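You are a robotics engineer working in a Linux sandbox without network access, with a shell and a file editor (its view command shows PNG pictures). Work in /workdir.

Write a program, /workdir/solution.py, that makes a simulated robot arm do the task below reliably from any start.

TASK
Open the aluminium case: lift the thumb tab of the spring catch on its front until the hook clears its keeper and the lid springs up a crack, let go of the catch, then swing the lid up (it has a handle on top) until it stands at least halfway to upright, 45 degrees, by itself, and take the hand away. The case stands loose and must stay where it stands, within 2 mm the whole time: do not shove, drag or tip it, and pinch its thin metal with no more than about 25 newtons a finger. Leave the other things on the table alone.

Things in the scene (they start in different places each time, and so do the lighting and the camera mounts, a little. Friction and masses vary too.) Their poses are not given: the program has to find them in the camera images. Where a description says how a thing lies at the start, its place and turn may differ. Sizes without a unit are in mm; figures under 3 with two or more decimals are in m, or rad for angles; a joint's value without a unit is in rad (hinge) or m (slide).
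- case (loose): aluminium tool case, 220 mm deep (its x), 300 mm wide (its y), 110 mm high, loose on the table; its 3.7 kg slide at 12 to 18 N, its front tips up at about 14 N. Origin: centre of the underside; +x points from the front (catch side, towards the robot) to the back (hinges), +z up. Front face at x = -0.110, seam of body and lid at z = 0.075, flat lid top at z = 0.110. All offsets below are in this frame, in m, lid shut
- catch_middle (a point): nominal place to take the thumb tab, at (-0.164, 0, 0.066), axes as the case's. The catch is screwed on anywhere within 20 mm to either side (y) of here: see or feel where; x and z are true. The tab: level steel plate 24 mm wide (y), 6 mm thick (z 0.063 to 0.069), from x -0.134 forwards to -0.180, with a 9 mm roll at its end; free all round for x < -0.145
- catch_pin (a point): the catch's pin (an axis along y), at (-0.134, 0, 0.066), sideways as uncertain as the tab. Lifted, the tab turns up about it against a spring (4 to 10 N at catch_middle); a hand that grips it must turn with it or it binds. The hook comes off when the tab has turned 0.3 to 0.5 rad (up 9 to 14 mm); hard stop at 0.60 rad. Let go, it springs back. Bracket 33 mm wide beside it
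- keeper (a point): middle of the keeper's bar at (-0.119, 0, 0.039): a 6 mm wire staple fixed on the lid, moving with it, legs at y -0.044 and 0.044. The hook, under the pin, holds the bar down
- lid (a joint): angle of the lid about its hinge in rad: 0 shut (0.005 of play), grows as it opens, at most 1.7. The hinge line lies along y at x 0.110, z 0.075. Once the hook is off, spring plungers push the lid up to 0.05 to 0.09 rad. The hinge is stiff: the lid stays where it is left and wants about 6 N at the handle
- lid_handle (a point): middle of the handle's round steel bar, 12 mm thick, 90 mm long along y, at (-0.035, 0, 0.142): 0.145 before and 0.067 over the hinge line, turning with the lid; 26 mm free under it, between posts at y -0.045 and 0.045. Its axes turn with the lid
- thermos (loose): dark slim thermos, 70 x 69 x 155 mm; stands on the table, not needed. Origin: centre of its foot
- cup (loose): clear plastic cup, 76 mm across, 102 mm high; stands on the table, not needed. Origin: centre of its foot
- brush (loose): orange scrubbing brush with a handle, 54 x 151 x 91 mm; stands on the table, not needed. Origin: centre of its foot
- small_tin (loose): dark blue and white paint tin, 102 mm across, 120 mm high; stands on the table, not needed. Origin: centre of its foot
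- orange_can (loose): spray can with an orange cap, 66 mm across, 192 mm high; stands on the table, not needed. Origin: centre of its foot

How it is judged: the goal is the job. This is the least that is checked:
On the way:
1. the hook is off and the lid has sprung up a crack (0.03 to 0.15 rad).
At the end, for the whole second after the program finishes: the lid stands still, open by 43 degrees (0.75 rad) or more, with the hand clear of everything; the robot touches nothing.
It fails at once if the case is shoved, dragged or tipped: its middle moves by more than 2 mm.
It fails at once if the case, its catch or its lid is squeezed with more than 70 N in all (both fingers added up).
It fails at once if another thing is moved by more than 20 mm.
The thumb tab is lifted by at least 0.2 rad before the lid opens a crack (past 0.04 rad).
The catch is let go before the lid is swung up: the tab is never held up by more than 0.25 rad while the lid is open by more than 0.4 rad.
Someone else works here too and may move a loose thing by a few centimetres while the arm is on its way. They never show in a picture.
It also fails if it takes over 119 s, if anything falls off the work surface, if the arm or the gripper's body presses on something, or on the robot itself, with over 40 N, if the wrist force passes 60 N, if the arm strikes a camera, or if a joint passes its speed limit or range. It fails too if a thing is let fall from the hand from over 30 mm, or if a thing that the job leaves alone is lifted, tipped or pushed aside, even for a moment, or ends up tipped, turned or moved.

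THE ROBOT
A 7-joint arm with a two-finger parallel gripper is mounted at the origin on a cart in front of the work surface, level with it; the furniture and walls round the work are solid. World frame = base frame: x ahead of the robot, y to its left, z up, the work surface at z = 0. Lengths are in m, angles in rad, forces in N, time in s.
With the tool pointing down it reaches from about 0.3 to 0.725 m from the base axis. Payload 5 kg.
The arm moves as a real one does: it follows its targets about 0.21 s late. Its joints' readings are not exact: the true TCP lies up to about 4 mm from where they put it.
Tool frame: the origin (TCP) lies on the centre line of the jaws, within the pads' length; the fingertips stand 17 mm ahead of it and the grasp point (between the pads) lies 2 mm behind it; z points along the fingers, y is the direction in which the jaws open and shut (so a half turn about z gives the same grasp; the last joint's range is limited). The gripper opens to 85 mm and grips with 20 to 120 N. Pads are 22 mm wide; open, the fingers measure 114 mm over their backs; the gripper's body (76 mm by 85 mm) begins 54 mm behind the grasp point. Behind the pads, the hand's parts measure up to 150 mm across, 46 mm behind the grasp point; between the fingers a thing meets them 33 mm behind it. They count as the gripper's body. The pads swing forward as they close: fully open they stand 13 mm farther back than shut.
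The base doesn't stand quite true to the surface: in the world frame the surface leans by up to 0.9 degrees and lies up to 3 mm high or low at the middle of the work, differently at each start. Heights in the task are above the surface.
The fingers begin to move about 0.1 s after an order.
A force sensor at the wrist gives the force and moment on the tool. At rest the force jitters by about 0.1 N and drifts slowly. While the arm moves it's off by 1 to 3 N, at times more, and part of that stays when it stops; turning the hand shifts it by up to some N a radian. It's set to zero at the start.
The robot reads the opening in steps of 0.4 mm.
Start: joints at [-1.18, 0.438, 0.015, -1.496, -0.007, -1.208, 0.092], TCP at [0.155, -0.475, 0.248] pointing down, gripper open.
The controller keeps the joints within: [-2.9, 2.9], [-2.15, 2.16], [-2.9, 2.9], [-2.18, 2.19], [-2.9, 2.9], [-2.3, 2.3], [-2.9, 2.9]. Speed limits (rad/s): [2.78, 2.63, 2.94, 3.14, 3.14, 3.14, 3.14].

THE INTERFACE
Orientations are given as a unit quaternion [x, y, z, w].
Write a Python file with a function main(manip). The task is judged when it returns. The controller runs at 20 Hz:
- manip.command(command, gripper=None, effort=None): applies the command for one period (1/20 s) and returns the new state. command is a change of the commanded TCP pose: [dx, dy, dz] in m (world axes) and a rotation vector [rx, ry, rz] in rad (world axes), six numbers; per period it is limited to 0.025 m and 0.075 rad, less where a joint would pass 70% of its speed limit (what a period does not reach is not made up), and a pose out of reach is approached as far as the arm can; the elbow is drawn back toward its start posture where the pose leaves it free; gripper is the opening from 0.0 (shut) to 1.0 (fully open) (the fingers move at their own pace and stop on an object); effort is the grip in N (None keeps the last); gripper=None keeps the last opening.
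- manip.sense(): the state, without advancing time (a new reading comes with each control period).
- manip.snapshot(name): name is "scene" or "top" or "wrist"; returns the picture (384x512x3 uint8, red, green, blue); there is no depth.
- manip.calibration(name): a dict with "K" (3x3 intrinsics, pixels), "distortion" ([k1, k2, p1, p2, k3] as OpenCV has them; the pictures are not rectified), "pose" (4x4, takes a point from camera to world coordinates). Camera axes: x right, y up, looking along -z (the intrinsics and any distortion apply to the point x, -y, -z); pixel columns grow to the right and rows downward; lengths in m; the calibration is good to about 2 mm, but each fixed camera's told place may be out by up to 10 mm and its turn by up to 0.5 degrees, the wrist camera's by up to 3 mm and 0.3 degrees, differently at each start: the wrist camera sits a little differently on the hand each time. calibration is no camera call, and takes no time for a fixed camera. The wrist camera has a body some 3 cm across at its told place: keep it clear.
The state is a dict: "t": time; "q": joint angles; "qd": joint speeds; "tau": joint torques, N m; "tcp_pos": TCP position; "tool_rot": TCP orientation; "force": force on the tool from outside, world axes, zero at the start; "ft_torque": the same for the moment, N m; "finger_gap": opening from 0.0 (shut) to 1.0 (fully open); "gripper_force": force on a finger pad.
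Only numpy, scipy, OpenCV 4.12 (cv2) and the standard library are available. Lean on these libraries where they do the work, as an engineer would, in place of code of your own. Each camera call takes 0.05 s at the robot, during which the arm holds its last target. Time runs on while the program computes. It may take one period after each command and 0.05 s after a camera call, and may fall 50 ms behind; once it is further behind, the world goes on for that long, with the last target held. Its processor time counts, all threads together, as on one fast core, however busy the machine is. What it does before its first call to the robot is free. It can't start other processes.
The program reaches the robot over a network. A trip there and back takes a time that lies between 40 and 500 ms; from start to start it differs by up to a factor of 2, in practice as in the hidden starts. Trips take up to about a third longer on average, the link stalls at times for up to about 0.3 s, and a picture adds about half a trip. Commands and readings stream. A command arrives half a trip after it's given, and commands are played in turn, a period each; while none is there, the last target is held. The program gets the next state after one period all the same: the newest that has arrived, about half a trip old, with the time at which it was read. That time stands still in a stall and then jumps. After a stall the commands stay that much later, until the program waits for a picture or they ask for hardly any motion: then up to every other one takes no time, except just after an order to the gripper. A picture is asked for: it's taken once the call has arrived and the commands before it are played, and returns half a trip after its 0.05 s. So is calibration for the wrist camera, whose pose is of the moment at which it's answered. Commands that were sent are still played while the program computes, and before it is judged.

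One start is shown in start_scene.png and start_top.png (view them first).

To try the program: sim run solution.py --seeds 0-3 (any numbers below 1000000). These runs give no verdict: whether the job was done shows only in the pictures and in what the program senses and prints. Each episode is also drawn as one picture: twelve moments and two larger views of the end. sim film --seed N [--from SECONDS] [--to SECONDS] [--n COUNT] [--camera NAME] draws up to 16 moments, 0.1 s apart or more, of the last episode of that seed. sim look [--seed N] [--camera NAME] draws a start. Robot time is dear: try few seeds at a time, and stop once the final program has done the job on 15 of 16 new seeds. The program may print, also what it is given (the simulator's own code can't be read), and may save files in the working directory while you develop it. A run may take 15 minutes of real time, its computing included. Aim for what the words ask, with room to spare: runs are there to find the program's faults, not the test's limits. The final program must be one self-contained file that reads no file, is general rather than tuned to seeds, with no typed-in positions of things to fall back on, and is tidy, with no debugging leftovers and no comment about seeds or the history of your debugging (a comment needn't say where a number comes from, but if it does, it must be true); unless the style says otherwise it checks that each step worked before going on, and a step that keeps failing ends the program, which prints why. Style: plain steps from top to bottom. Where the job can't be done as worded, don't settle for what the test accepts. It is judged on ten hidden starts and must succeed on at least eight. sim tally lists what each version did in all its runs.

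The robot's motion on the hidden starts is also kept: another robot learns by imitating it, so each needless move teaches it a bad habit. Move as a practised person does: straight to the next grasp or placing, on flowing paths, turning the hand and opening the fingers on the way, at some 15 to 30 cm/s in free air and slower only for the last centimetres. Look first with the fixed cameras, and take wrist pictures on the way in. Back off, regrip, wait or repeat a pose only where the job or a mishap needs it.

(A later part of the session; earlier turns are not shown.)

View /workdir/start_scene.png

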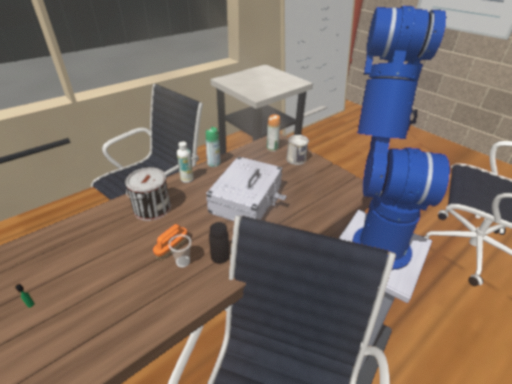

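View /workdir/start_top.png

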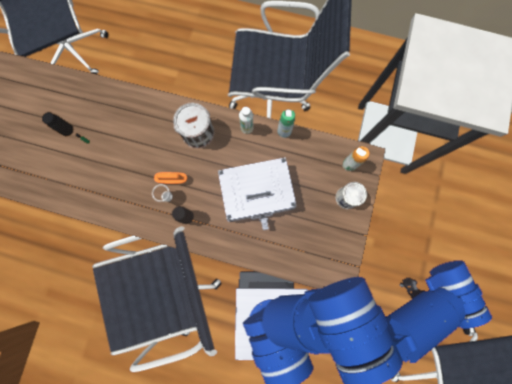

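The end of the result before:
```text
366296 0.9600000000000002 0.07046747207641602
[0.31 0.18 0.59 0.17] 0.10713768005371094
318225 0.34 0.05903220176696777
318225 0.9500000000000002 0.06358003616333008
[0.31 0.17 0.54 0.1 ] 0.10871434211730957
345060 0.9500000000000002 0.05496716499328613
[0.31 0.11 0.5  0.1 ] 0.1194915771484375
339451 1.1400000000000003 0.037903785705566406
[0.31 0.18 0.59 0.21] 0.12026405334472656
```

```bash
cd /workdir; cat >> t4.py <<'E'
import solution
def ba(view,edges_at,angles):
    edges = np.concatenate([edges_at(angle) for angle in angles])
    f = np.sqrt(edge_profiles(view, view.metal(), edges, 1.5)[3].max(axis=1)).reshape(len(angles),-1)
    for a,r in list(zip(angles,f))[86:114]: print('%.2f %.1f %.1f %.1f'%(a,r[:16].mean(),r[16:32].mean(),r[32:].mean()))
    b=cv2.resize(view.image[:,:,::-1],None,fx=2,fy=2)
    for a,col in((.96,(0,0,255)),(1.14,(255,0,0))):
        for p in view.project(edges_at(a)[::3]): cv2.circle(b,tuple(int(q) for q in p*2+1),1,col,-1)
    cv2.imwrite('d/w.png',b)
solution.best_angle=ba;measure_lid(v,c)
E
python3 t4.py | tail -28
```

View /workdir/d/w.png

```text
0.90 1.1 2.1 1.6
0.91 1.8 1.7 1.4
0.92 1.9 1.7 1.2
0.93 1.5 1.1 1.2
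0.94 2.1 1.9 1.1
0.95 4.2 5.8 1.0
0.96 4.1 5.9 0.9
0.97 1.7 3.8 1.0
0.98 0.4 1.6 1.2
0.99 0.9 1.5 1.4
1.00 1.4 1.3 1.6
1.01 2.0 1.5 1.8
1.02 2.1 1.7 1.9
1.03 0.7 2.1 1.9
1.04 0.2 2.2 2.0
1.05 0.8 1.7 2.0
1.06 1.0 0.3 1.8
1.07 1.0 0.2 1.7
1.08 1.3 1.3 1.7
1.09 1.3 1.4 1.6
1.10 0.9 1.3 1.5
1.11 1.0 1.4 1.5
1.12 1.2 1.7 1.4
1.13 5.1 1.8 1.5
1.14 7.5 1.7 1.5
1.15 7.5 1.3 1.5
1.16 2.8 1.2 1.5
1.17 1.4 0.9 1.4
```

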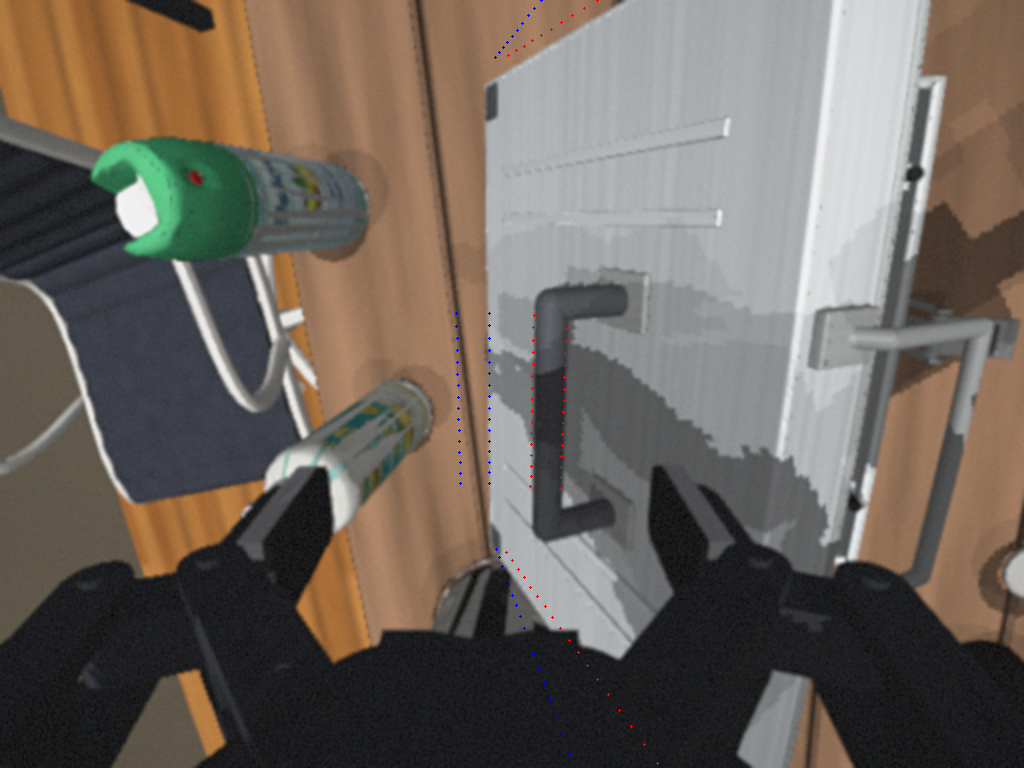

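```bash
cd /workdir; python3 - <<'E'
s=open('solution.py').read()
def rep(a,b):
    global s
    assert s.count(a)==1,a
    s=s.replace(a,b)
rep("at which the outline edges_at(angle) best matches the picture","at which both edges of edges_at(angle) best match the picture")
rep("np.sqrt(fall).reshape(len(angles), -1).mean(axis=1).argmax()","np.sqrt(fall).reshape(len(angles), 2, -1).mean(axis=2).min(axis=1).argmax()")
rep("from its sides and the two flanks","from the two flanks")
rep('''        flanks = outline((flank - half, flank + half, -s * across, 16)
                         for s in SIDES for flank in [bar + s * BAR_RADIUS * across])
        return np.r_[flanks, case.lid_point(LID_SIDES, lid)]
''','''        return outline((flank - half, flank + half, -s * across, 16)
                       for s in SIDES for flank in [bar + s * BAR_RADIUS * across])
''')
rep("measure_lid(arm.look(mount), case, LID_FRONT, np.arange(-0.012, 0.15, 0.004))","measure_crack(arm.look(mount), case)")
rep("measure_lid(arm.look(mount), case, LID_SIDES, np.arange(0.04, 1.4, 0.02))","measure_lid(arm.look(mount), case)")
open('solution.py','w').write(s)
E
python3 t4.py 2>/dev/null| head -9; cat solution.py rec.py > dev.py; sim run dev.py --seeds 1,11,20,7 > o2.txt; python3 sm.py o2.txt
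```

```text
366296 0.9500000000000002 0.0326693058013916
[0.31 0.18 0.59 0.17] 0.08117008209228516
318225 0.33 0.030019044876098633
318225 0.9500000000000002 0.028747081756591797
[0.31 0.17 0.54 0.1 ] 0.07747101783752441
345060 0.9400000000000002 0.028794527053833008
[0.31 0.11 0.5  0.1 ] 0.09060001373291016
339451 0.9500000000000002 0.027805805206298828
[0.31 0.18 0.59 0.21] 0.09565854072570801
seed 1: ran (27.59 s, 0.07 s of it while the program computed) | {'wrist_N': 13.48, 'joint_speed': 0.36} | The catch is off and the lid has sprung up by 0.09 rad. | The lid stands open at 55 degrees. | done at 21.225 | /workdir/d/r_366296.pkl
    case [625.0  32.6  -3.3] [ 0.0  1.2 11.6] top-final [-0.3 16.6] v1-v2 [0.3 2.1] q4 -2.05 -0.62 q7 1.55
    grip dy -0.5 F0 [-6.4  1.5  4.1] min [-10.5  -7.1 -12.6] max [7.1 8.8 7.5] gf 23 rise [ 9.8 -0.6 20.0]
    swing min [-10.2  -5.3  -4.7] max [1.4 3.3 1.7] first contact lid 0.052 depth first 5.0 min 5.0 max 14.1
    SHIFT tab(top) [-1.1 -1.2] tab(scene) [-0.8 -1.1] middle [-0.6 -0.6] tab y -0.9
seed 11: ran (25.81 s, 0.05 s of it while the program computed) | {'wrist_N': 20.57, 'joint_speed': 0.52} | The catch is off and the lid has sprung up by 0.07 rad. | The lid stands open at 54 degrees. | done at 19.7 | /workdir/d/r_318225.pkl
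    case [561.6   0.3  -4.1] [  0.0  -0.0 -39.9] top-final [-5.2 -3.2] v1-v2 [-0.2  1.9] q4 -2.15 -0.96 q7 2.57
    grip dy 0.3 F0 [-2.2 -0.3  3.9] min [-15.6  -8.2 -12.9] max [ 9.4 10.4 19.2] gf 24 rise [10.3  1.3 20.3]
    swing min [-5.8 -2.1 -4.9] max [0.7 2.5 2.9] first contact lid 0.072 depth first 14.6 min 3.5 max 14.6
    SHIFT tab(top) [ 0.1 -0.2] tab(scene) [ 1.2 -1.6] middle [0.1 0.1] tab y -0.4
seed 20: ran (25.97 s) | {'wrist_N': 15.1, 'joint_speed': 0.39} | The catch is off and the lid has sprung up by 0.06 rad. | The lid stands open at 54 degrees. | done at 19.6167 | /workdir/d/r_345060.pkl
    case [590.1 -12.0   0.2] [ 0.0  0.1 -0.3] top-final [ 7.0 -6.9] v1-v2 [0.2 2.5] q4 -2.1 -0.71 q7 1.67
    grip dy -0.4 F0 [-5.3  1.5  4.7] min [-13.8 -10.7  -9.4] max [6.0 7.7 8.5] gf 23 rise [10.8  1.2 20.2]
    swing min [-4.7 -1.7 -5.5] max [0.8 3.2 2.6] first contact lid 0.065 depth first 14.0 min 8.5 max 14.0
    SHIFT tab(top) [0.1 0.3] tab(scene) [-0.7  0.5] middle [-0.0  0.1] tab y 0.4
seed 7: ran (25.72 s, 0.06 s of it while the program computed) | {'wrist_N': 12.36, 'joint_speed': 0.47} | The catch is off and the lid has sprung up by 0.07 rad. | The lid stands open at 54 degrees. | done at 19.6583 | /workdir/d/r_339451.pkl | 4 run
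    case [641.6 120.3  -0.3] [  0.0   0.4 -21.8] top-final [8.7 5.9] v1-v2 [-0.1  3.4] q4 -2.11 -0.59 q7 2.41
    grip dy 0.4 F0 [-4.6  1.0  4.3] min [-10.8  -9.8  -9.5] max [6.9 6.3 6.5] gf 23 rise [10.1  0.9 20.8]
    swing min [-4.5 -2.1 -5.6] max [1.7 2.5 2.2] first contact lid 0.082 depth first 15.4 min 2.9 max 15.4
    SHIFT tab(top) [ 0.3 -0.5] tab(scene) [ 1.3 -1.5] middle [ 0.9 -0.6] tab y -0.9
```

```bash
cd /workdir; python3 - <<'E'
s=open('tr.py').read()
s=s.replace("    print('%.2f'%s['t'],","""    r=R*Rot.from_quat(s['tool_rot']);b=lambda a:r.inv().apply(HINGE+about_y(a).apply(HANDLE-HINGE)-R.apply(s['tcp_pos']-c.origin))
    try: a=brentq(lambda a:b(a)[1]-.0365,-.3,1.4);d='lid %.2f d %.1f'%(a,(.004-b(a)[2])*1e3)
    except ValueError: d=''
    print('%.2f'%s['t'],d,""").replace("import pickle,sys","import pickle,sys\nfrom scipy.optimize import brentq")
open('tr.py','w').write(s)
E
python3 tr.py d/r_366296.pkl 3 8.8 20; echo;python3 tr.py d/r_318225.pkl 3 13.5 19;echo; python3 tr.py d/r_339451.pkl 3 14.3 19
```

```text
8.95  c [-177.6   -7.7   74.9] m [-177.2   -8.0   77.4] tilt 0.181 F [ 0.1  1.0 -0.1] g 50 q4 -2.02 tau2 -21 ++--++-
9.09  c [-177.6   -7.7   74.9] m [-177.6   -8.0   76.0] tilt 0.181 F [0.3 0.9 0.0] g 50 q4 -2.02 tau2 -15 ++-0++-
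9.22  c [-177.6   -7.7   74.9] m [-178.3   -7.9   75.5] tilt 0.180 F [0.5 0.9 0.4] g 50 q4 -2.02 tau2 -12 ++-0+0-
9.40  c [-177.6   -7.7   74.9] m [-179.7   -7.7   74.6] tilt 0.178 F [ 0.3  1.0 -0.0] g 50 q4 -2.02 tau2 -12 ++-0+0-
9.54  c [-177.6   -7.7   74.9] m [-179.6   -7.7   74.5] tilt 0.179 F [0.3 1.1 0.2] g 50 q4 -2.02 tau2 -13 ++-++0-
9.70  c [-177.6   -7.7   74.9] m [-177.6   -8.0   75.2] tilt 0.182 F [0.5 0.9 0.2] g 28 q4 -2.01 tau2 -12 ++-++0-
9.85  c [-177.6   -7.6   74.9] m [-177.4   -8.1   75.3] tilt 0.183 F [-4.0  2.4  4.1] g 23 q4 -2.01 tau2 -11 ++-++0-
10.00  c [-177.8   -7.6   74.9] m [-177.4   -8.2   75.3] tilt 0.183 F [-7.1  3.2  5.9] g 23 q4 -2.01 tau2 -12 ++-++0-
10.15  c [-178.0   -7.6   75.3] m [-177.3   -8.2   75.2] tilt 0.184 F [-9.0  3.8  7.2] g 23 q4 -2.01 tau2 -12 ++-++0-
10.30  c [-178.1   -7.5   76.2] m [-177.4   -8.2   75.2] tilt 0.184 F [-6.9  3.5  7.0] g 23 q4 -2.01 tau2 -11 ++-++--
10.45  c [-178.0   -7.5   77.6] m [-177.4   -8.2   75.4] tilt 0.182 F [-5.8  3.1  3.2] g 23 q4 -2.00 tau2 -10 ++-++--
10.60  c [-177.7   -7.4   79.6] m [-177.3   -8.1   75.7] tilt 0.175 F [-0.3 -0.4 -4.9] g 23 q4 -1.99 tau2 -8 ++-+0-0
10.72  c [-177.0   -7.5   81.6] m [-177.2   -7.8   76.5] tilt 0.161 F [ 1.3 -5.4 -5.8] g 23 q4 -1.98 tau2 -6 ++-+--+
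10.90  c [-176.2   -7.6   83.6] m [-176.8   -7.8   78.1] tilt 0.128 F [ 2.6 -5.4 -6.1] g 23 q4 -1.94 tau2 -6 ++-+--+
11.04  c [-175.3   -7.7   85.6] m [-176.3   -7.7   79.7] tilt 0.090 F [ 2.2 -6.2 -6.6] g 23 q4 -1.90 tau2 -7 ++0+--+
11.20  c [-174.2   -7.8   87.5] m [-175.6   -8.1   81.7] tilt 0.042 F [ 5.4  3.6 -7.7] g 23 q4 -1.84 tau2 -11 ++0+--+
11.33  c [-172.9   -7.7   89.4] m [-175.4   -9.5   83.8] tilt -0.001 F [ 6.6  9.2 -9.9] g 23 q4 -1.80 tau2 -13 0+++--+
11.50  c [-171.5   -7.6   91.1] m [-174.7   -9.8   86.0] tilt -0.057 F [  4.7  -0.6 -11.7] g 23 q4 -1.74 tau2 -16 0+++--+
11.65  c [-170.1   -7.7   92.7] m [-173.7   -9.1   88.0] tilt -0.107 F [  3.0  -5.1 -12.1] g 23 q4 -1.68 tau2 -17 -+++--+
11.80  c [-168.9   -7.8   93.9] m [-172.6   -8.8   89.7] tilt -0.157 F [  2.4  -4.9 -11.6] g 23 q4 -1.62 tau2 -19 -+++--+
11.94  c [-168.1   -7.9   94.6] m [-171.4   -8.7   91.4] tilt -0.204 F [ 1.5 -5.1 -8.5] g 23 q4 -1.57 tau2 -22 -+++--+
12.09  c [-167.6   -8.0   94.9] m [-170.1   -8.7   93.0] tilt -0.251 F [ 0.9 -4.4 -6.2] g 23 q4 -1.51 tau2 -28 -+++--+
12.24  c [-167.4   -8.1   95.0] m [-169.1   -8.7   93.9] tilt -0.292 F [-1.3 -4.2 -5.5] g 23 q4 -1.47 tau2 -38 -+++--+
12.40  c [-167.4   -8.2   95.0] m [-168.3   -8.7   94.6] tilt -0.322 F [-2.2 -4.1 -3.9] g 23 q4 -1.43 tau2 -43 -+++--+
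12.54  c [-167.4   -8.3   95.0] m [-167.9   -8.7   95.0] tilt -0.337 F [-2.6 -3.2 -3.6] g 23 q4 -1.41 tau2 -43 -+++--+
13.18  c [-167.4   -8.3   95.0] m [-167.6   -8.7   95.3] tilt -0.349 F [-2.0 -4.0 -3.7] g 23 q4 -1.40 tau2 -45 -0+0--+
13.32  c [-167.4   -8.3   95.0] m [-167.6   -8.7   95.3] tilt -0.349 F [-1.9 -2.2 -3.6] g 23 q4 -1.40 tau2 -46 0000000
13.47  c [-167.4   -8.3   95.0] m [-167.6   -8.7   95.3] tilt -0.349 F [0.8 0.6 0.1] g 25 q4 -1.40 tau2 -50 00++000
13.62  c [-167.4   -8.3   95.6] m [-167.1   -7.6   95.0] tilt -0.349 F [ 0.8  0.9 -0.1] g 48 q4 -1.40 tau2 -57 -0+0000
13.78  c [-167.2   -8.3  103.8] m [-167.0   -8.3   95.0] tilt -0.349 F [ 0.6  0.9 -0.3] g 50 q4 -1.40 tau2 -66 -0+0-00
13.93  c [-163.4   -8.0  124.9] m [-167.0   -8.6   94.9] tilt -0.349 F [ 0.6  1.1 -0.3] g 52 q4 -1.40 tau2 -80 -0+000+
14.07  c [-151.0   -7.1  149.6] m [-166.9   -9.0   95.0] tilt -0.348 F [ 0.4  0.9 -0.6] g 72 q4 -1.40 tau2 -141 --0000+
14.21  c [-132.0   -5.9  168.2] m [-165.3   -7.8  100.8] tilt -0.335 F [ 0.5  0.6 -0.1] g 85 q4 -1.40 tau2 -163 --0-+-+
14.36  c [-110.0   -4.5  179.7] m [-162.2   -4.1  117.9] tilt -0.300 F [ 0.3  1.2 -0.0] g 85 q4 -1.41 tau2 -135 ---0+-+
14.53  c [-87.4  -3.2 184.9] m [-155.7   -4.9  143.1] tilt -0.237 F [-0.2  1.4 -0.2] g 85 q4 -1.41 tau2 -97 ---++0+
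14.65  c [-66.0  -2.0 184.9] m [-144.4   -3.8  160.1] tilt -0.178 F [0.3 0.1 0.2] g 85 q4 -1.39 tau2 -93 ---++++
14.82  c [-46.7  -1.1 180.9] m [-121.3   -2.2  175.0] tilt -0.081 F [ 0.3  0.2 -0.1] g 85 q4 -1.38 tau2 -96 ---++++
14.97  c [-30.2  -0.5 174.5] m [-95.1  -1.2 183.8] tilt 0.022 F [0.5 0.3 0.8] g 85 q4 -1.38 tau2 -99 0---+++
15.12  c [-16.4  -0.1 167.2] m [-72.7  -3.0 186.1] tilt 0.120 F [ 0.1 -0.3 -0.1] g 85 q4 -1.40 tau2 -98 +---+++
15.28  c [ -4.9  -0.0 161.3] m [-53.4  -2.9 183.0] tilt 0.213 F [ 0.1  0.9 -0.2] g 85 q4 -1.45 tau2 -97 +---+++
15.41  c [  2.6   0.0 158.7] m [-37.6  -1.7 178.1] tilt 0.293 F [ 0.8 -0.3  0.9] g 85 q4 -1.49 tau2 -94 +---+++
15.53 lid -0.16 d -39.4 c [  5.2   0.0 158.2] m [-24.7  -0.9 172.5] tilt 0.365 F [-0.3  0.6  0.3] g 85 q4 -1.54 tau2 -90 +---+++
15.69 lid -0.04 d -12.3 c [  5.4   0.0 158.2] m [-11.2  -0.3 167.1] tilt 0.447 F [-0.4  0.3 -1.1] g 85 q4 -1.60 tau2 -49 +0--+++
15.87 lid 0.04 d 2.6 c [  5.4   0.0 158.2] m [ -0.9   0.4 167.1] tilt 0.513 F [-0.8 -0.2  0.2] g 85 q4 -1.64 tau2 -9 ++--+++
16.02 lid 0.05 d 7.8 c [  5.4   0.0 158.2] m [  2.2   0.4 165.1] tilt 0.536 F [-7.6 -0.6 -0.3] g 85 q4 -1.66 tau2 -28 ++--0++
16.18 lid 0.06 d 9.5 c [  5.4   0.0 158.2] m [  3.0  -0.2 164.1] tilt 0.544 F [-8.2  2.7 -0.1] g 85 q4 -1.67 tau2 -36 000-0++
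16.30 lid 0.05 d 9.8 c [  5.4   0.0 158.2] m [  3.1  -2.2 163.9] tilt 0.547 F [-3.8  3.1 -2.0] g 85 q4 -1.68 tau2 -51 000--++
16.46 lid 0.05 d 10.8 c [  5.4   0.0 158.2] m [  3.6  -2.2 163.0] tilt 0.548 F [-4.9 -2.1 -0.8] g 85 q4 -1.68 tau2 -56 -0+--++
16.62 lid 0.05 d 12.3 c [  5.5   0.0 158.3] m [  4.3  -0.7 161.6] tilt 0.547 F [-3.5 -0.5 -0.0] g 85 q4 -1.68 tau2 -58 -0+--++
16.77 lid 0.05 d 13.7 c [  6.1   0.0 159.3] m [  5.0  -0.5 160.5] tilt 0.548 F [-3.3 -0.2  0.3] g 85 q4 -1.69 tau2 -56 -0+--++
16.93 lid 0.05 d 14.9 c [  8.0   0.0 162.2] m [  5.6  -0.4 159.3] tilt 0.548 F [-0.2 -0.1  0.3] g 85 q4 -1.69 tau2 -64 -0+--++
17.07 lid 0.05 d 15.2 c [ 11.6   0.0 167.6] m [  5.4  -0.3 158.2] tilt 0.545 F [-0.5 -0.1 -0.2] g 85 q4 -1.69 tau2 -74 -0+0-0+
17.23 lid 0.05 d 15.1 c [ 17.2   0.0 174.9] m [  5.3  -1.5 158.2] tilt 0.543 F [ 0.2 -0.3 -0.1] g 85 q4 -1.69 tau2 -63 000+--+
17.38 lid 0.07 d 13.5 c [ 24.2   0.0 183.1] m [  6.0  -0.1 161.5] tilt 0.526 F [-6.5 -5.3 -3.6] g 85 q4 -1.67 tau2 -7 ++-+--+
17.52 lid 0.12 d 13.4 c [ 32.2   0.0 191.1] m [ 10.5   0.6 168.2] tilt 0.502 F [-2.8 -1.6 -4.4] g 85 q4 -1.63 tau2 -6 ++-+--+
17.67 lid 0.17 d 13.1 c [ 40.9   0.0 198.6] m [ 15.1   1.0 173.8] tilt 0.465 F [-3.6 -2.3 -4.4] g 85 q4 -1.56 tau2 -15 ++-+--+
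17.82 lid 0.24 d 12.2 c [ 50.1   0.0 205.5] m [ 21.9   0.7 181.9] tilt 0.417 F [-3.1  2.0 -4.4] g 85 q4 -1.48 tau2 -18 0+0+--+
17.97 lid 0.31 d 10.2 c [ 59.9   0.0 211.8] m [ 28.4  -0.8 190.5] tilt 0.375 F [-2.8  0.4 -4.2] g 85 q4 -1.40 tau2 -19 -+++--+
18.12 lid 0.39 d 9.4 c [ 70.1   0.0 217.5] m [ 37.5  -0.0 198.7] tilt 0.331 F [-3.4 -1.5 -3.5] g 85 q4 -1.31 tau2 -21 -+++--+
18.27 lid 0.46 d 8.7 c [ 80.8   0.0 222.4] m [ 46.0   0.3 205.5] tilt 0.297 F [-2.9  0.3 -3.5] g 85 q4 -1.22 tau2 -23 -+++--+
18.40 lid 0.53 d 8.0 c [ 91.8   0.0 226.7] m [ 54.4   0.3 211.5] tilt 0.268 F [-2.9  0.0 -3.7] g 85 q4 -1.14 tau2 -24 -+++--+
18.57 lid 0.61 d 7.3 c [101.9   0.0 229.9] m [ 65.6   0.3 218.3] tilt 0.238 F [-4.3  0.4 -3.1] g 85 q4 -1.04 tau2 -26 -+++--+
18.72 lid 0.68 d 6.7 c [109.9   0.0 231.9] m [ 76.1   0.3 223.8] tilt 0.217 F [-3.8  0.2 -3.1] g 85 q4 -0.95 tau2 -28 -+++--+
18.87 lid 0.76 d 6.3 c [114.6   0.0 232.9] m [ 87.1   0.4 228.4] tilt 0.201 F [-3.6  1.2 -2.4] g 85 q4 -0.86 tau2 -33 -+++--+
19.01 lid 0.82 d 6.1 c [116.6   0.0 233.3] m [ 97.1   0.7 231.8] tilt 0.191 F [-4.2  1.9 -1.6] g 85 q4 -0.78 tau2 -41 -+++--+
19.16 lid 0.88 d 6.0 c [117.0   0.0 233.4] m [106.1   0.8 234.3] tilt 0.185 F [-5.2  1.6  0.9] g 85 q4 -0.71 tau2 -49 -+++--+
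19.32 lid 0.93 d 6.1 c [116.9   0.0 233.5] m [112.8   0.7 235.7] tilt 0.182 F [-4.3  0.8  1.5] g 85 q4 -0.66 tau2 -50 -+++--+
19.48 lid 0.94 d 7.3 c [116.0   0.0 234.9] m [115.5   0.1 235.0] tilt 0.179 F [-4.4  0.4  1.5] g 85 q4 -0.64 tau2 -54 -+++--+
19.62 lid 0.95 d 8.1 c [112.9   0.0 240.6] m [116.4  -0.3 234.2] tilt 0.177 F [-4.5  0.9  1.3] g 85 q4 -0.63 tau2 -50 -0++--+
19.75 lid 0.95 d 8.4 c [107.3   0.0 253.7] m [116.7  -0.5 234.0] tilt 0.176 F [-4.5  0.4  1.5] g 85 q4 -0.63 tau2 -60 -0+0-0+
19.93 lid 0.95 d 8.8 c [100.3   0.0 273.3] m [117.3  -0.7 233.6] tilt 0.176 F [-4.3  0.4  1.1] g 85 q4 -0.63 tau2 -125 -0+0--+

13.53  c [-87.4  -4.8 182.9] m [-151.9  -10.5  147.2] tilt -0.238 F [-0.0 -1.1  0.5] g 85 q4 -1.70 tau2 -113 +---+++
13.68  c [-65.9  -3.0 182.4] m [-135.3   -9.1  162.4] tilt -0.167 F [-0.1 -0.2  0.1] g 85 q4 -1.71 tau2 -81 +---0++
13.82  c [-46.9  -1.7 178.0] m [-115.1   -6.0  174.8] tilt -0.085 F [-1.0 -0.1  0.3] g 85 q4 -1.72 tau2 -62 +----++
13.98  c [-30.6  -0.7 171.2] m [-91.7  -4.2 180.9] tilt 0.010 F [ 0.3  0.3 -0.1] g 85 q4 -1.73 tau2 -48 +0---++
14.12  c [-17.0  -0.2 163.5] m [-70.8  -1.9 185.3] tilt 0.100 F [-0.6 -0.3  0.4] g 85 q4 -1.74 tau2 39 ++---++
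14.28  c [ -5.8  -0.0 157.2] m [-50.3  -0.4 182.8] tilt 0.196 F [-0.8 -0.2 -0.4] g 85 q4 -1.75 tau2 38 ++---++
14.43  c [  1.6  -0.0 154.4] m [-35.1   0.2 175.9] tilt 0.275 F [-1.1 -0.1 -0.0] g 85 q4 -1.76 tau2 37 ++---++
14.57 lid -0.17 d -34.9 c [  4.2  -0.0 153.8] m [-22.6  -1.5 166.4] tilt 0.352 F [ 0.3 -0.4  1.0] g 85 q4 -1.76 tau2 29 ++-0-++
14.72 lid -0.09 d -11.9 c [  4.4  -0.0 153.8] m [-12.7  -4.8 157.8] tilt 0.418 F [-1.7  0.4 -0.7] g 85 q4 -1.75 tau2 -25 ++-+0++
14.88 lid -0.03 d 3.8 c [  4.4  -0.0 153.8] m [ -4.1  -4.0 154.7] tilt 0.470 F [-1.3  0.4  0.0] g 85 q4 -1.73 tau2 -74 ++-+0++
15.03 lid -0.01 d 9.6 c [  4.4  -0.0 153.8] m [ -0.5  -3.4 153.5] tilt 0.493 F [-0.6  0.0 -0.1] g 85 q4 -1.72 tau2 -64 ++-+-++
15.17 lid 0.02 d 12.4 c [  4.5  -0.0 153.9] m [  2.1  -2.0 154.7] tilt 0.504 F [-0.6 -0.4 -0.0] g 85 q4 -1.72 tau2 -32 0000-++
15.32 lid 0.04 d 14.4 c [  5.1  -0.0 154.9] m [  4.8  -1.4 156.6] tilt 0.512 F [-0.6 -0.0 -0.1] g 85 q4 -1.72 tau2 -36 0000-++
15.47 lid 0.05 d 15.6 c [  6.8  -0.0 157.8] m [  6.0  -0.1 157.1] tilt 0.516 F [-0.6 -0.4 -0.1] g 85 q4 -1.72 tau2 -58 -0+0-++
15.63 lid 0.03 d 16.4 c [ 10.3  -0.0 163.1] m [  5.3   1.8 154.0] tilt 0.512 F [-0.4  0.4 -0.1] g 85 q4 -1.72 tau2 -119 --+0-0+
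15.78 lid 0.04 d 17.7 c [ 15.6  -0.0 170.3] m [  6.6   1.8 154.0] tilt 0.507 F [0.0 0.4 0.1] g 85 q4 -1.72 tau2 -132 --+0--0
15.91 lid 0.04 d 15.3 c [ 22.4  -0.0 178.5] m [  5.5  -3.4 155.0] tilt 0.484 F [-0.8 -0.8 -0.5] g 85 q4 -1.71 tau2 -122 --++---
16.07 lid 0.09 d 14.2 c [ 30.1  -0.0 186.4] m [  8.6  -1.7 160.8] tilt 0.449 F [-3.8 -1.2 -4.3] g 85 q4 -1.68 tau2 -112 --++---
16.23 lid 0.14 d 13.6 c [ 38.5  -0.0 193.9] m [ 13.4  -1.4 167.3] tilt 0.400 F [-3.3 -1.0 -4.7] g 85 q4 -1.63 tau2 -102 --++---
16.38 lid 0.22 d 13.4 c [ 47.4  -0.0 200.9] m [ 20.5  -1.2 175.6] tilt 0.352 F [-4.1  0.8 -3.7] g 85 q4 -1.58 tau2 -92 --++0--
16.53 lid 0.31 d 13.2 c [ 57.0  -0.0 207.3] m [ 29.7  -0.9 185.0] tilt 0.305 F [-4.8  2.5 -2.7] g 85 q4 -1.51 tau2 -90 --++0--
16.68 lid 0.38 d 12.6 c [ 67.0  -0.0 213.1] m [ 37.8  -1.2 192.4] tilt 0.265 F [-5.2  1.7 -2.8] g 85 q4 -1.45 tau2 -93 --+++--
16.82 lid 0.46 d 11.2 c [ 77.5  -0.0 218.2] m [ 46.4  -1.6 200.3] tilt 0.229 F [-4.2 -0.2 -3.9] g 85 q4 -1.39 tau2 -65 -0+++--
16.98 lid 0.55 d 6.8 c [ 88.3  -0.0 222.6] m [ 57.6  -1.2 212.2] tilt 0.197 F [-3.6 -0.5 -3.4] g 85 q4 -1.32 tau2 -7 -+++0--
17.12 lid 0.62 d 5.0 c [ 98.9  -0.0 226.2] m [ 66.8  -0.7 218.8] tilt 0.171 F [-3.8 -0.7 -2.9] g 85 q4 -1.27 tau2 -18 -+++0--
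17.25 lid 0.67 d 4.5 c [107.6  -0.0 228.6] m [ 74.4  -0.2 222.5] tilt 0.148 F [-4.4 -2.1 -2.2] g 85 q4 -1.21 tau2 -26 -+++---
17.43 lid 0.76 d 4.0 c [113.4  -0.0 229.9] m [ 86.9   0.1 228.0] tilt 0.128 F [-4.1  0.2 -2.1] g 85 q4 -1.15 tau2 -28 -+++---
17.56 lid 0.82 d 3.6 c [116.2  -0.0 230.4] m [ 96.3   0.3 231.5] tilt 0.118 F [-3.5  1.0 -2.2] g 85 q4 -1.10 tau2 -33 -+++---
17.73 lid 0.88 d 4.0 c [116.9  -0.0 230.6] m [106.3   0.1 233.6] tilt 0.110 F [-4.7  0.0  2.3] g 85 q4 -1.05 tau2 -28 -+++---
17.88 lid 0.92 d 7.1 c [117.0  -0.0 230.6] m [112.2  -0.3 231.7] tilt 0.103 F [-4.5 -0.3  2.4] g 85 q4 -1.03 tau2 -46 -+++--0
18.02 lid 0.94 d 8.5 c [116.5  -0.0 231.3] m [115.1  -0.3 230.7] tilt 0.100 F [-4.6 -0.5  2.1] g 85 q4 -1.01 tau2 -44 -+++--0
18.18 lid 0.95 d 8.6 c [114.6  -0.0 235.4] m [116.4  -0.2 230.9] tilt 0.100 F [-4.7 -0.0  2.3] g 85 q4 -1.01 tau2 -46 -0+0--0
18.32 lid 0.95 d 9.1 c [110.6  -0.0 246.2] m [117.0  -0.1 230.4] tilt 0.099 F [-4.7 -0.9  2.0] g 85 q4 -1.01 tau2 -66 -0+0--+
18.48 lid 0.95 d 9.6 c [105.3  -0.0 264.4] m [117.2   0.2 229.9] tilt 0.098 F [-3.3 -1.1  1.2] g 85 q4 -1.01 tau2 -124 -0+0--+
18.62 lid 0.95 d 6.1 c [ 99.8  -0.0 285.7] m [116.3   0.5 233.4] tilt 0.099 F [-0.6 -0.3 -0.5] g 85 q4 -1.01 tau2 -143 --+0--+
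18.76 lid 0.93 d -4.6 c [ 96.4  -0.0 300.0] m [112.4  -0.3 243.5] tilt 0.099 F [-0.4  0.1  0.4] g 85 q4 -1.01 tau2 -126 0-+0--+
18.93 lid 0.89 d -23.3 c [ 95.6  -0.0 303.7] m [104.8  -2.8 260.5] tilt 0.095 F [-0.7 -0.5 -0.2] g 85 q4 -1.01 tau2 -116 0-++--+

14.39  c [ -9.7  -0.0 160.9] m [-46.9   0.2 184.4] tilt 0.261 F [-0.0  0.9  0.1] g 85 q4 -1.51 tau2 26 ++---++
14.55 lid -0.19 d -49.9 c [ -0.6  -0.0 157.3] m [-30.2   0.2 176.5] tilt 0.352 F [-0.2  0.9 -0.8] g 85 q4 -1.53 tau2 23 ++---++
14.68 lid -0.09 d -24.1 c [  3.6  -0.0 156.5] m [-18.5  -0.1 169.4] tilt 0.423 F [-0.6  0.1  0.4] g 85 q4 -1.53 tau2 14 ++-0-++
14.84 lid -0.05 d -5.7 c [  4.2  -0.0 156.4] m [-10.0  -4.3 160.0] tilt 0.488 F [ 0.4 -0.1 -0.3] g 85 q4 -1.53 tau2 -42 ++-+-++
14.99 lid -0.01 d 6.0 c [  4.2  -0.0 156.4] m [ -3.0  -3.7 157.4] tilt 0.532 F [-0.8 -0.6  0.4] g 85 q4 -1.52 tau2 -80 ++-+-++
15.14 lid 0.01 d 10.2 c [  4.2  -0.0 156.4] m [ -0.1  -2.9 157.1] tilt 0.551 F [-0.2 -0.2 -0.1] g 85 q4 -1.51 tau2 -58 ++-0-++
15.28 lid 0.03 d 12.7 c [  4.4  -0.0 156.7] m [  2.8  -2.0 158.9] tilt 0.561 F [ 0.2 -0.4  0.3] g 85 q4 -1.51 tau2 -33 0000-++
15.44 lid 0.06 d 14.4 c [  5.3  -0.0 158.3] m [  5.4  -2.1 160.9] tilt 0.569 F [-0.2  0.1 -0.0] g 85 q4 -1.51 tau2 -31 0000-++
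15.59 lid 0.05 d 14.8 c [  7.6  -0.0 162.0] m [  5.1   0.3 159.8] tilt 0.569 F [-0.7 -0.5  0.2] g 85 q4 -1.51 tau2 -51 -0+0-0+
15.73 lid 0.03 d 16.4 c [ 11.7  -0.0 168.3] m [  4.9   1.6 156.0] tilt 0.563 F [ 0.2 -0.3 -0.2] g 85 q4 -1.51 tau2 -119 -0+0-0+
15.89 lid 0.03 d 16.7 c [ 17.6  -0.0 176.1] m [  4.9  -2.1 154.4] tilt 0.545 F [-0.3 -0.3 -0.3] g 85 q4 -1.51 tau2 -143 --++--0
16.04 lid 0.08 d 15.4 c [ 24.8  -0.0 184.5] m [  8.3  -0.6 161.9] tilt 0.521 F [-2.9 -0.4 -3.8] g 85 q4 -1.48 tau2 -111 --++---
16.19 lid 0.13 d 14.5 c [ 32.8  -0.0 192.5] m [ 12.1  -0.4 167.9] tilt 0.484 F [-2.7 -0.7 -5.0] g 85 q4 -1.43 tau2 -111 --++---
16.33 lid 0.19 d 14.2 c [ 41.4  -0.0 199.9] m [ 17.9  -0.3 175.0] tilt 0.444 F [-3.7 -2.1 -4.9] g 85 q4 -1.38 tau2 -106 --++---
16.49 lid 0.27 d 13.7 c [ 50.6  -0.0 206.8] m [ 26.0  -0.2 184.0] tilt 0.400 F [-2.3 -1.0 -3.5] g 85 q4 -1.31 tau2 -102 --++---
16.64 lid 0.35 d 12.8 c [ 60.3  -0.0 213.1] m [ 34.2   0.1 192.6] tilt 0.361 F [-2.8  0.2 -4.1] g 85 q4 -1.24 tau2 -85 -0++---
16.79 lid 0.44 d 8.8 c [ 70.5  -0.0 218.8] m [ 43.5   0.7 204.8] tilt 0.331 F [-2.6 -0.6 -3.7] g 85 q4 -1.16 tau2 -19 -+++---
16.94 lid 0.52 d 5.8 c [ 81.1  -0.0 223.8] m [ 53.3   1.1 214.8] tilt 0.304 F [-3.6  0.0 -3.2] g 85 q4 -1.08 tau2 -19 -+++---
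17.10 lid 0.60 d 5.3 c [ 91.9  -0.0 227.9] m [ 63.5   1.2 220.9] tilt 0.277 F [-3.1  1.3 -3.8] g 85 q4 -1.00 tau2 -30 -+++---
17.23 lid 0.66 d 4.6 c [102.0  -0.0 231.1] m [ 72.6   1.1 225.9] tilt 0.258 F [-2.9  0.6 -2.9] g 85 q4 -0.93 tau2 -30 -+++---
17.40 lid 0.75 d 3.7 c [109.9  -0.0 233.1] m [ 84.5   1.0 231.6] tilt 0.240 F [-3.6  0.6 -3.0] g 85 q4 -0.84 tau2 -33 -+++---
17.54 lid 0.81 d 3.3 c [114.6  -0.0 234.2] m [ 94.6   1.1 235.5] tilt 0.229 F [-3.5  1.9 -3.2] g 85 q4 -0.77 tau2 -39 -+++---
17.70 lid 0.88 d 3.0 c [116.5  -0.0 234.5] m [104.7   1.2 238.5] tilt 0.222 F [-4.0  2.5 -0.4] g 85 q4 -0.69 tau2 -48 -+++---
17.85 lid 0.93 d 2.9 c [116.9  -0.0 234.6] m [111.7   1.0 240.1] tilt 0.219 F [-4.2  1.7  0.0] g 85 q4 -0.64 tau2 -46 -+++---
17.99 lid 0.95 d 4.8 c [116.8  -0.0 234.7] m [115.3  -0.1 238.7] tilt 0.215 F [-3.9 -0.0  2.1] g 85 q4 -0.62 tau2 -52 -+++---
18.14 lid 0.95 d 7.6 c [115.8  -0.0 236.1] m [116.4  -0.4 236.0] tilt 0.211 F [-4.5 -0.2  1.3] g 85 q4 -0.61 tau2 -57 -+++--0
18.29 lid 0.95 d 8.2 c [112.6  -0.0 241.7] m [116.7  -0.2 235.4] tilt 0.210 F [-4.4 -0.7  1.6] g 85 q4 -0.60 tau2 -57 -0+0--0
18.44 lid 0.95 d 8.6 c [106.6  -0.0 254.6] m [117.1  -0.1 235.0] tilt 0.210 F [-4.2 -1.4  1.7] g 85 q4 -0.60 tau2 -91 -0+0--+
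18.58 lid 0.95 d 8.9 c [ 98.9  -0.0 273.9] m [116.8   0.1 234.7] tilt 0.209 F [ 0.2 -0.3 -0.1] g 85 q4 -0.61 tau2 -158 0-+--0+
18.74 lid 0.93 d 1.0 c [ 91.7  -0.0 293.4] m [111.8  -1.3 241.6] tilt 0.206 F [ 0.1 -0.5 -1.0] g 85 q4 -0.62 tau2 -151 0-+---+
18.90 lid 0.92 d -18.3 c [ 88.2  -0.0 303.5] m [106.4  -3.4 260.3] tilt 0.209 F [-0.4 -0.4  0.5] g 85 q4 -0.62 tau2 -127 0-+0--+
```

```bash
cd /workdir; cat > t5.py <<'E'
from solution import *
import pickle,glob
np.set_printoptions(precision=1,suppress=True,linewidth=190,floatmode='fixed')
def mk(im,cal): return View(im,cal['K'],cal['distortion'],cal['pose'][:3,3],Rot.from_matrix(cal['pose'][:3,:3]))
def fk(q):
    pos, frame = np.zeros(3), np.eye(3)
    for axis, link, angle in zip(AXES, LINKS, q):
        frame = frame @ cv2.Rodrigues(axis * angle)[0]; pos += frame @ link
    return pos
D=[]
for f in glob.glob('d/p2_*'):
    top,log,pics=pickle.load(open(f,'rb'));D.append((int(top[1]['pose'][0,3]*1e6),mk(*top),mk(*pics[0][:2]),pics[0][2],[(p[0],p[2],None) for p in pics[1:]]))
for f in glob.glob('d/r_*'):
    log,pics,cal,fits=pickle.load(open(f,'rb'));D.append((int(cal['top']['pose'][0,3]*1e6),mk(pics[0][1],cal['top']),mk(pics[1][1],cal['wrist']),pics[1][2],[(p[1],p[2],log[p[3]-1][2]) for p in pics[2:5]]))
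for n,t,w,s,P in sorted(D,key=lambda d:d[0]):
    c=find_case_from_above(t);m=find_camera_mount(w,s['tcp_pos'],Rot.from_quat(s['tool_rot']));o=[n]
    for k,(im,s,s0) in enumerate(P):
        R=Rot.from_quat(s['tool_rot']);v=replace(m,image=im,pos=s['tcp_pos']+R.apply(m.pos),rot=R*m.rot)
        if k==2: o+=[measure_crack(v,c)];continue
        c=fit_case(v,c,k==1);o+=['|',c.catch_point(TAB_HOLD)*1e3,'pitch %.2f'%np.degrees(c.angles[1]),'v',(fk(s['q']+.01*s['qd'])-fk(s['q']))*1e5,'tau',s['tau'][[0,1,3]]]
    print(*o)
E
python3 t5.py
```

```text
317114 | [414.2  35.1  64.1] pitch -0.02 v [ 0.7 -0.5 -0.6] tau [ 9.4  8.6 30.1] | [416.0  33.8  64.2] pitch -0.02 v [5.7 0.9 0.8] tau [15.6 -7.6 23.6]
318225 | [417.0 104.5  61.3] pitch 0.14 v [-2.1 -1.5 -1.3] tau [10.1  0.9 29.1] | [418.9 104.3  61.3] pitch 0.14 v [ 0.9  0.1 -0.6] tau [ 13.6 -11.7  24.0]
318225 | [418.9 104.4  61.8] pitch -0.02 v [ 2.1  7.4 -1.1] tau [ 8.3  0.3 28.7] | [417.8 102.7  61.8] pitch -0.02 v [13.1  4.0  1.1] tau [ 12.7 -12.1  25.2] 0.068
339451 | [475.5 179.4  66.7] pitch 0.52 v [-2.4 -1.7 -1.0] tau [ 8.4 -9.9 29.4] | [476.8 179.0  66.7] pitch 0.52 v [ 2.4 -1.6 -0.7] tau [ 13.1 -21.7  26.2]
339451 | [476.7 180.7  66.9] pitch 0.42 v [-4.5 10.9 -4.6] tau [  9.0 -10.2  29.1] | [475.5 177.8  66.9] pitch 0.42 v [ 4.2  1.7 -1.7] tau [ 12.9 -18.2  29.3] 0.07200000000000001
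341358 | [468.0  46.9  64.6] pitch 0.47 v [-2.2  1.5 -1.7] tau [ 9.6  2.5 29.4] | [467.8  45.1  64.6] pitch 0.47 v [ 1.9 -0.9  0.6] tau [ 12.8 -12.2  24.8]
345060 | [413.9 -13.3  66.6] pitch 0.22 v [-0.5  0.3 -1.2] tau [ 9.7 10.0 30.0] | [416.4 -14.9  66.6] pitch 0.22 v [ 3.4 -0.6  0.2] tau [15.4 -7.5 23.6]
345060 | [414.4 -12.5  66.6] pitch 0.13 v [ 1.8  0.1 -0.3] tau [ 9.4  7.8 29.8] | [414.2 -14.8  66.6] pitch 0.13 v [12.9  0.6  0.6] tau [14.3 -8.9 25.5] 0.064
366296 | [454.2  -7.9  65.8] pitch 1.10 v [-1.2  2.1 -1.5] tau [ 9.2  5.2 30.4] | [455.3 -10.1  65.8] pitch 1.10 v [ 2.2  0.4 -0.7] tau [ 14.5 -10.6  25.6]
366296 | [455.4  -8.3  66.2] pitch 1.14 v [ 1.4  0.3 -1.4] tau [ 8.1  3.5 30.3] | [455.5 -10.1  66.2] pitch 1.14 v [14.3  1.5  2.4] tau [ 14.2 -12.7  24.9] 0.08800000000000001
```

```bash
cd /workdir; python3 - <<'E'
s=open('solution.py').read()
def rep(a,b):
    global s
    assert s.count(a)==1,a
    s=s.replace(a,b)
a=s.index("    def arrive("); b=s.index("    def look(self")
s=s[:a]+'''    def arrive(self, within=0.006):
        """Let the arm catch up. If it stays short, return False and carry on from where it is."""
        arrived = self.wait(lambda: np.linalg.norm(self.measured()[0] - self.pos) < within, 1.8)
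        if not arrived:
            self.pos, self.rot = self.measured()
        return arrived

'''+s[b:]
rep("    arm.arrive(within=0.0012)\n","""    if not arm.arrive(within=0.0012):
        arm.move([pos], rot, speed=0.03)
        arm.arrive(within=0.0012)
""")
rep("arm.arrive(within=0.006)","arm.arrive()")
rep("arm.move([above], tab_hand","arm.move([round_the_base(arm.pos, above), above], tab_hand")
rep('''class Arm:
''','''def round_the_base(start, end):
    """The control point of a curve from start to end that does not cut in towards the base."""
    middle = (start + end) / 2
    scale = ((np.hypot(*start[:2]) + np.hypot(*end[:2])) / 2 / np.hypot(*middle[:2])) ** 2
    return middle * [scale, scale, 1]


class Arm:
''')
rep("TAB_RELIEF = 0.0015","TAB_RELIEF = 0.0013")
rep("(0.53, 0.60)","(0.54, 0.60)")
rep("(0.016, 0.009)","(0.017, 0.012)")
rep("TAB_YIELD = np.array([2e-4, 1.2e-4])  # m/s per N, along and across the tab","TAB_YIELD = 1e-4  # m/s per N")
rep("PERIOD * (TAB_YIELD * (axes @ load)) @ axes","PERIOD * TAB_YIELD * (axes @ load) @ axes")
rep('''def swing_lid(arm, case, lid):
    """Put a finger before the handle's bar, sweep it round the hinge and draw it out."""
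    start = lid - 0.04
''','''def swing_lid(arm, case, start):
    """Put a finger before the handle's bar, sweep it round the hinge from this angle and draw it out."""
''')
rep('''def raise_lid(arm, mount, case, lid):''','''def raise_lid(arm, mount, case):''')
rep('''    for _ in range(3):
        swing_lid(arm, case, lid)
''','''    lid = 0.0
    for _ in range(3):
        swing_lid(arm, case, max(lid - 0.07, -0.005))
''')
rep("lid = raise_lid(arm, mount, case, lid)","lid = raise_lid(arm, mount, case)")
rep("[0, 0.014, -0.075]","[0, 0.018, -0.095]")
open('solution.py','w').write(s)
E
cat solution.py > dev2.py; cat >> dev2.py <<'E'

TAB_TURNS=(0.18,0.54)
_f=fit_case
def fit_case(v,c,close_up):
    r=_f(v,c,close_up)
    if r and not close_up and not getattr(_f,'n',0):
        _f.n=1; a=r.origin[0]*1e4
        print('fake nudge',np.cos(a),np.sin(a)); pin=r.catch_point(PIN)
        r=replace(r,angles=r.angles+[0,0,.12]); r=replace(r,origin=r.origin+pin-r.catch_point(PIN)+.035*np.array([np.cos(a),np.sin(a),0]))
    return r
E
cat rec.py >> dev2.py; sim run dev2.py --seeds 14,17 > o3.txt; python3 sm.py o3.txt
cat solution.py rec.py > dev.py; sim run dev.py --seeds 30-35 > o4.txt; python3 sm.py o4.txt
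```

```text
seed 14: ran (27.77 s) | {'wrist_N': 15.34, 'joint_speed': 0.35} | fake nudge -0.7071511301284785 0.7070624294629263 | The hook still holds. | The catch is off and the lid has sprung up by 0.06 rad. | The lid stands open at 54 degrees. | done at 21.6417 | /workdir/d/r_317114.pkl
    case [571.6 108.3  -2.4] [ 0.0  0.1 27.4] top-final [11.9 11.6] v1-v2 [-11.5  33.9] q4 -2.11 -0.76 q7 1.41
    grip dy -0.2 F0 [-6.0 -0.4  2.7] min [-14.1 -10.8  -7.5] max [2.8 9.1 6.8] gf 23 rise [ 9.2 -0.3 19.8]
    swing min [-6.5 -4.6 -5.2] max [1.4 2.4 2.7] first contact lid 0.084 depth first 15.5 min 8.9 max 15.5
    SHIFT tab(top) [-0.3 -0.4] tab(scene) [0.3 0.6] middle [-0.2 -0.0] tab y -0.2
seed 17: ran (27.66 s) | {'wrist_N': 16.79, 'joint_speed': 0.47} | fake nudge -0.37837745395937417 -0.9256513935252416 | The hook still holds. | The catch is off and the lid has sprung up by 0.08 rad. | The lid stands open at 55 degrees. | done at 22.45 | /workdir/d/r_341358.pkl | 2 run
    case [618.3 -48.1  -2.9] [  0.0   0.5 -26.1] top-final [-8.0  2.3] v1-v2 [  1.9 -39.2] q4 -2.06 -0.56 q7 2.05
    grip dy -2.0 F0 [-8.8 -4.5  2.6] min [-16.1 -12.3 -10.7] max [3.7 6.9 6.0] gf 23 rise [10.5  1.5 22.0]
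    swing min [-8.5 -3.1 -4.9] max [4.7 3.6 6.7] first contact lid 0.004 depth first 18.0 min 8.6 max 18.0
    SHIFT tab(top) [0.5 0.4] tab(scene) [0.9 1.2] middle [0.7 0.6] tab y 0.4
seed 30: ran (27.47 s) | {'wrist_N': 15.12, 'joint_speed': 0.42} | The catch is off and the lid has sprung up by 0.10 rad. | The lid stands open at 55 degrees. | done at 21.7417 | /workdir/d/r_299729.pkl
    case [612.6 -16.2  -2.7] [ -0.0  -0.2 -10.2] top-final [-5.3 -2.3] v1-v2 [-0.7  2.0] q4 -2.08 -0.57 q7 1.83
    grip dy -0.8 F0 [-5.7 -3.2  5.3] min [-10.5 -13.5 -13.2] max [4.5 9.0 8.9] gf 23 rise [10.8  1.1 20.6]
    swing min [-9.8 -1.8 -5.4] max [0.8 4.1 4.8] first contact lid 0.048 depth first 16.0 min 10.0 max 16.0
    SHIFT tab(top) [-0.4 -0.1] tab(scene) [ 0.5 -0.2] middle [0.1 0.0] tab y -0.1
seed 31: ran (26.56 s, 0.05 s of it while the program computed) | {'wrist_N': 14.58, 'joint_speed': 0.36} | The catch is off and the lid has sprung up by 0.06 rad. | The lid stands open at 54 degrees. | done at 20.2083 | /workdir/d/r_302809.pkl
    case [642.3   8.4  -1.2] [ 0.0 -0.2 11.6] top-final [21.1  3.4] v1-v2 [-0.0 -0.1] q4 -2.01 -0.62 q7 1.5
    grip dy -0.4 F0 [-4.1  1.3  3.2] min [-13.1  -8.5  -8.1] max [1.5 9.4 6.3] gf 23 rise [10.7 -0.9 20.8]
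    swing min [-5.8 -3.0 -5.1] max [1.0 2.4 1.7] first contact lid 0.078 depth first 15.2 min 6.8 max 15.2
    SHIFT tab(top) [-0.1 -1.3] tab(scene) [-0.3 -2.5] middle [ 0.2 -1.6] tab y -1.1
seed 32: ran (18.27 s, 0.33 s of it while the program computed) | {'wrist_N': 1.47, 'joint_speed': 0.69} | The case is not clear in the wrist picture; looking again. | The case is not clear in the wrist picture; looking again. | The case is not clear in the wrist picture; looking again. | The case is not clear in the wrist picture; looking again. | Stopped: the wrist camera cannot make out the case and its tab. | done at 13.325 | /workdir/d/r_335646.pkl
seed 33: ran (27.13 s) | {'wrist_N': 13.79, 'joint_speed': 0.41} | The catch is off and the lid has sprung up by 0.10 rad. | The lid stands open at 54 degrees. | done at 21.4417 | /workdir/d/r_368365.pkl
    case [607.2  -5.5  -4.7] [-0.0  1.1 -4.9] top-final [5.7 3.6] v1-v2 [-1.3  2.3] q4 -2.09 -0.57 q7 1.76
    grip dy -0.4 F0 [-5.0 -0.2  3.7] min [-12.3  -9.5 -11.8] max [5.7 7.6 7.8] gf 24 rise [10.6  0.2 21.0]
    swing min [-5.9 -1.9 -5.2] max [1.6 3.7 1.5] first contact lid 0.054 depth first 15.5 min 11.2 max 15.5
    SHIFT tab(top) [ 0.1 -0.6] tab(scene) [ 0.2 -0.6] middle [ 0.4 -0.3] tab y -0.5
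seed 34: ran (27.66 s, 0.06 s of it while the program computed) | {'wrist_N': 15.43, 'joint_speed': 0.7} | The catch is off and the lid has sprung up by 0.06 rad. | The lid stands open at 55 degrees. | done at 21.55 | /workdir/d/r_352944.pkl
    case [597.2  68.1  -1.8] [ 0.1  0.2 -5.2] top-final [ 1.2 -6.9] v1-v2 [6.6 0.2] q4 -2.18 -0.62 q7 1.87
    grip dy 0.3 F0 [-1.5 -2.1  6.2] min [-14.2  -3.0 -11.9] max [ 6.2  8.9 12.3] gf 23 rise [11.2  0.7 18.9]
    swing min [-4.7 -1.7 -5.1] max [1.4 2.7 2.1] first contact lid 0.068 depth first 15.9 min 8.7 max 15.9
    SHIFT tab(top) [-0.1  0.2] tab(scene) [0.7 0.0] middle [ 0.6 -0.1] tab y 0.2
seed 35: ran (27.48 s, 0.06 s of it while the program computed) | {'wrist_N': 15.05, 'joint_speed': 0.37} | The catch is off and the lid has sprung up by 0.06 rad. | The lid stands open at 54 degrees. | done at 21.125 | /workdir/d/r_349148.pkl | 6 run
    case [659.9  -0.6  -2.0] [0.0 0.4 6.1] top-final [10.3  1.8] v1-v2 [3.6 4.3] q4 -1.94 -0.62 q7 1.58
    grip dy -0.5 F0 [-5.2  0.1  2.8] min [-14.3  -8.6  -8.8] max [0.2 9.8 6.4] gf 23 rise [11.0 -0.9 20.7]
    swing min [-5.0 -1.3 -6.6] max [1.3 2.4 1.8] first contact lid 0.061 depth first 16.8 min 5.9 max 16.8
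    SHIFT tab(top) [-0.0 -1.1] tab(scene) [ 0.1 -1.5] middle [-0.0 -0.4] tab y -0.7
```

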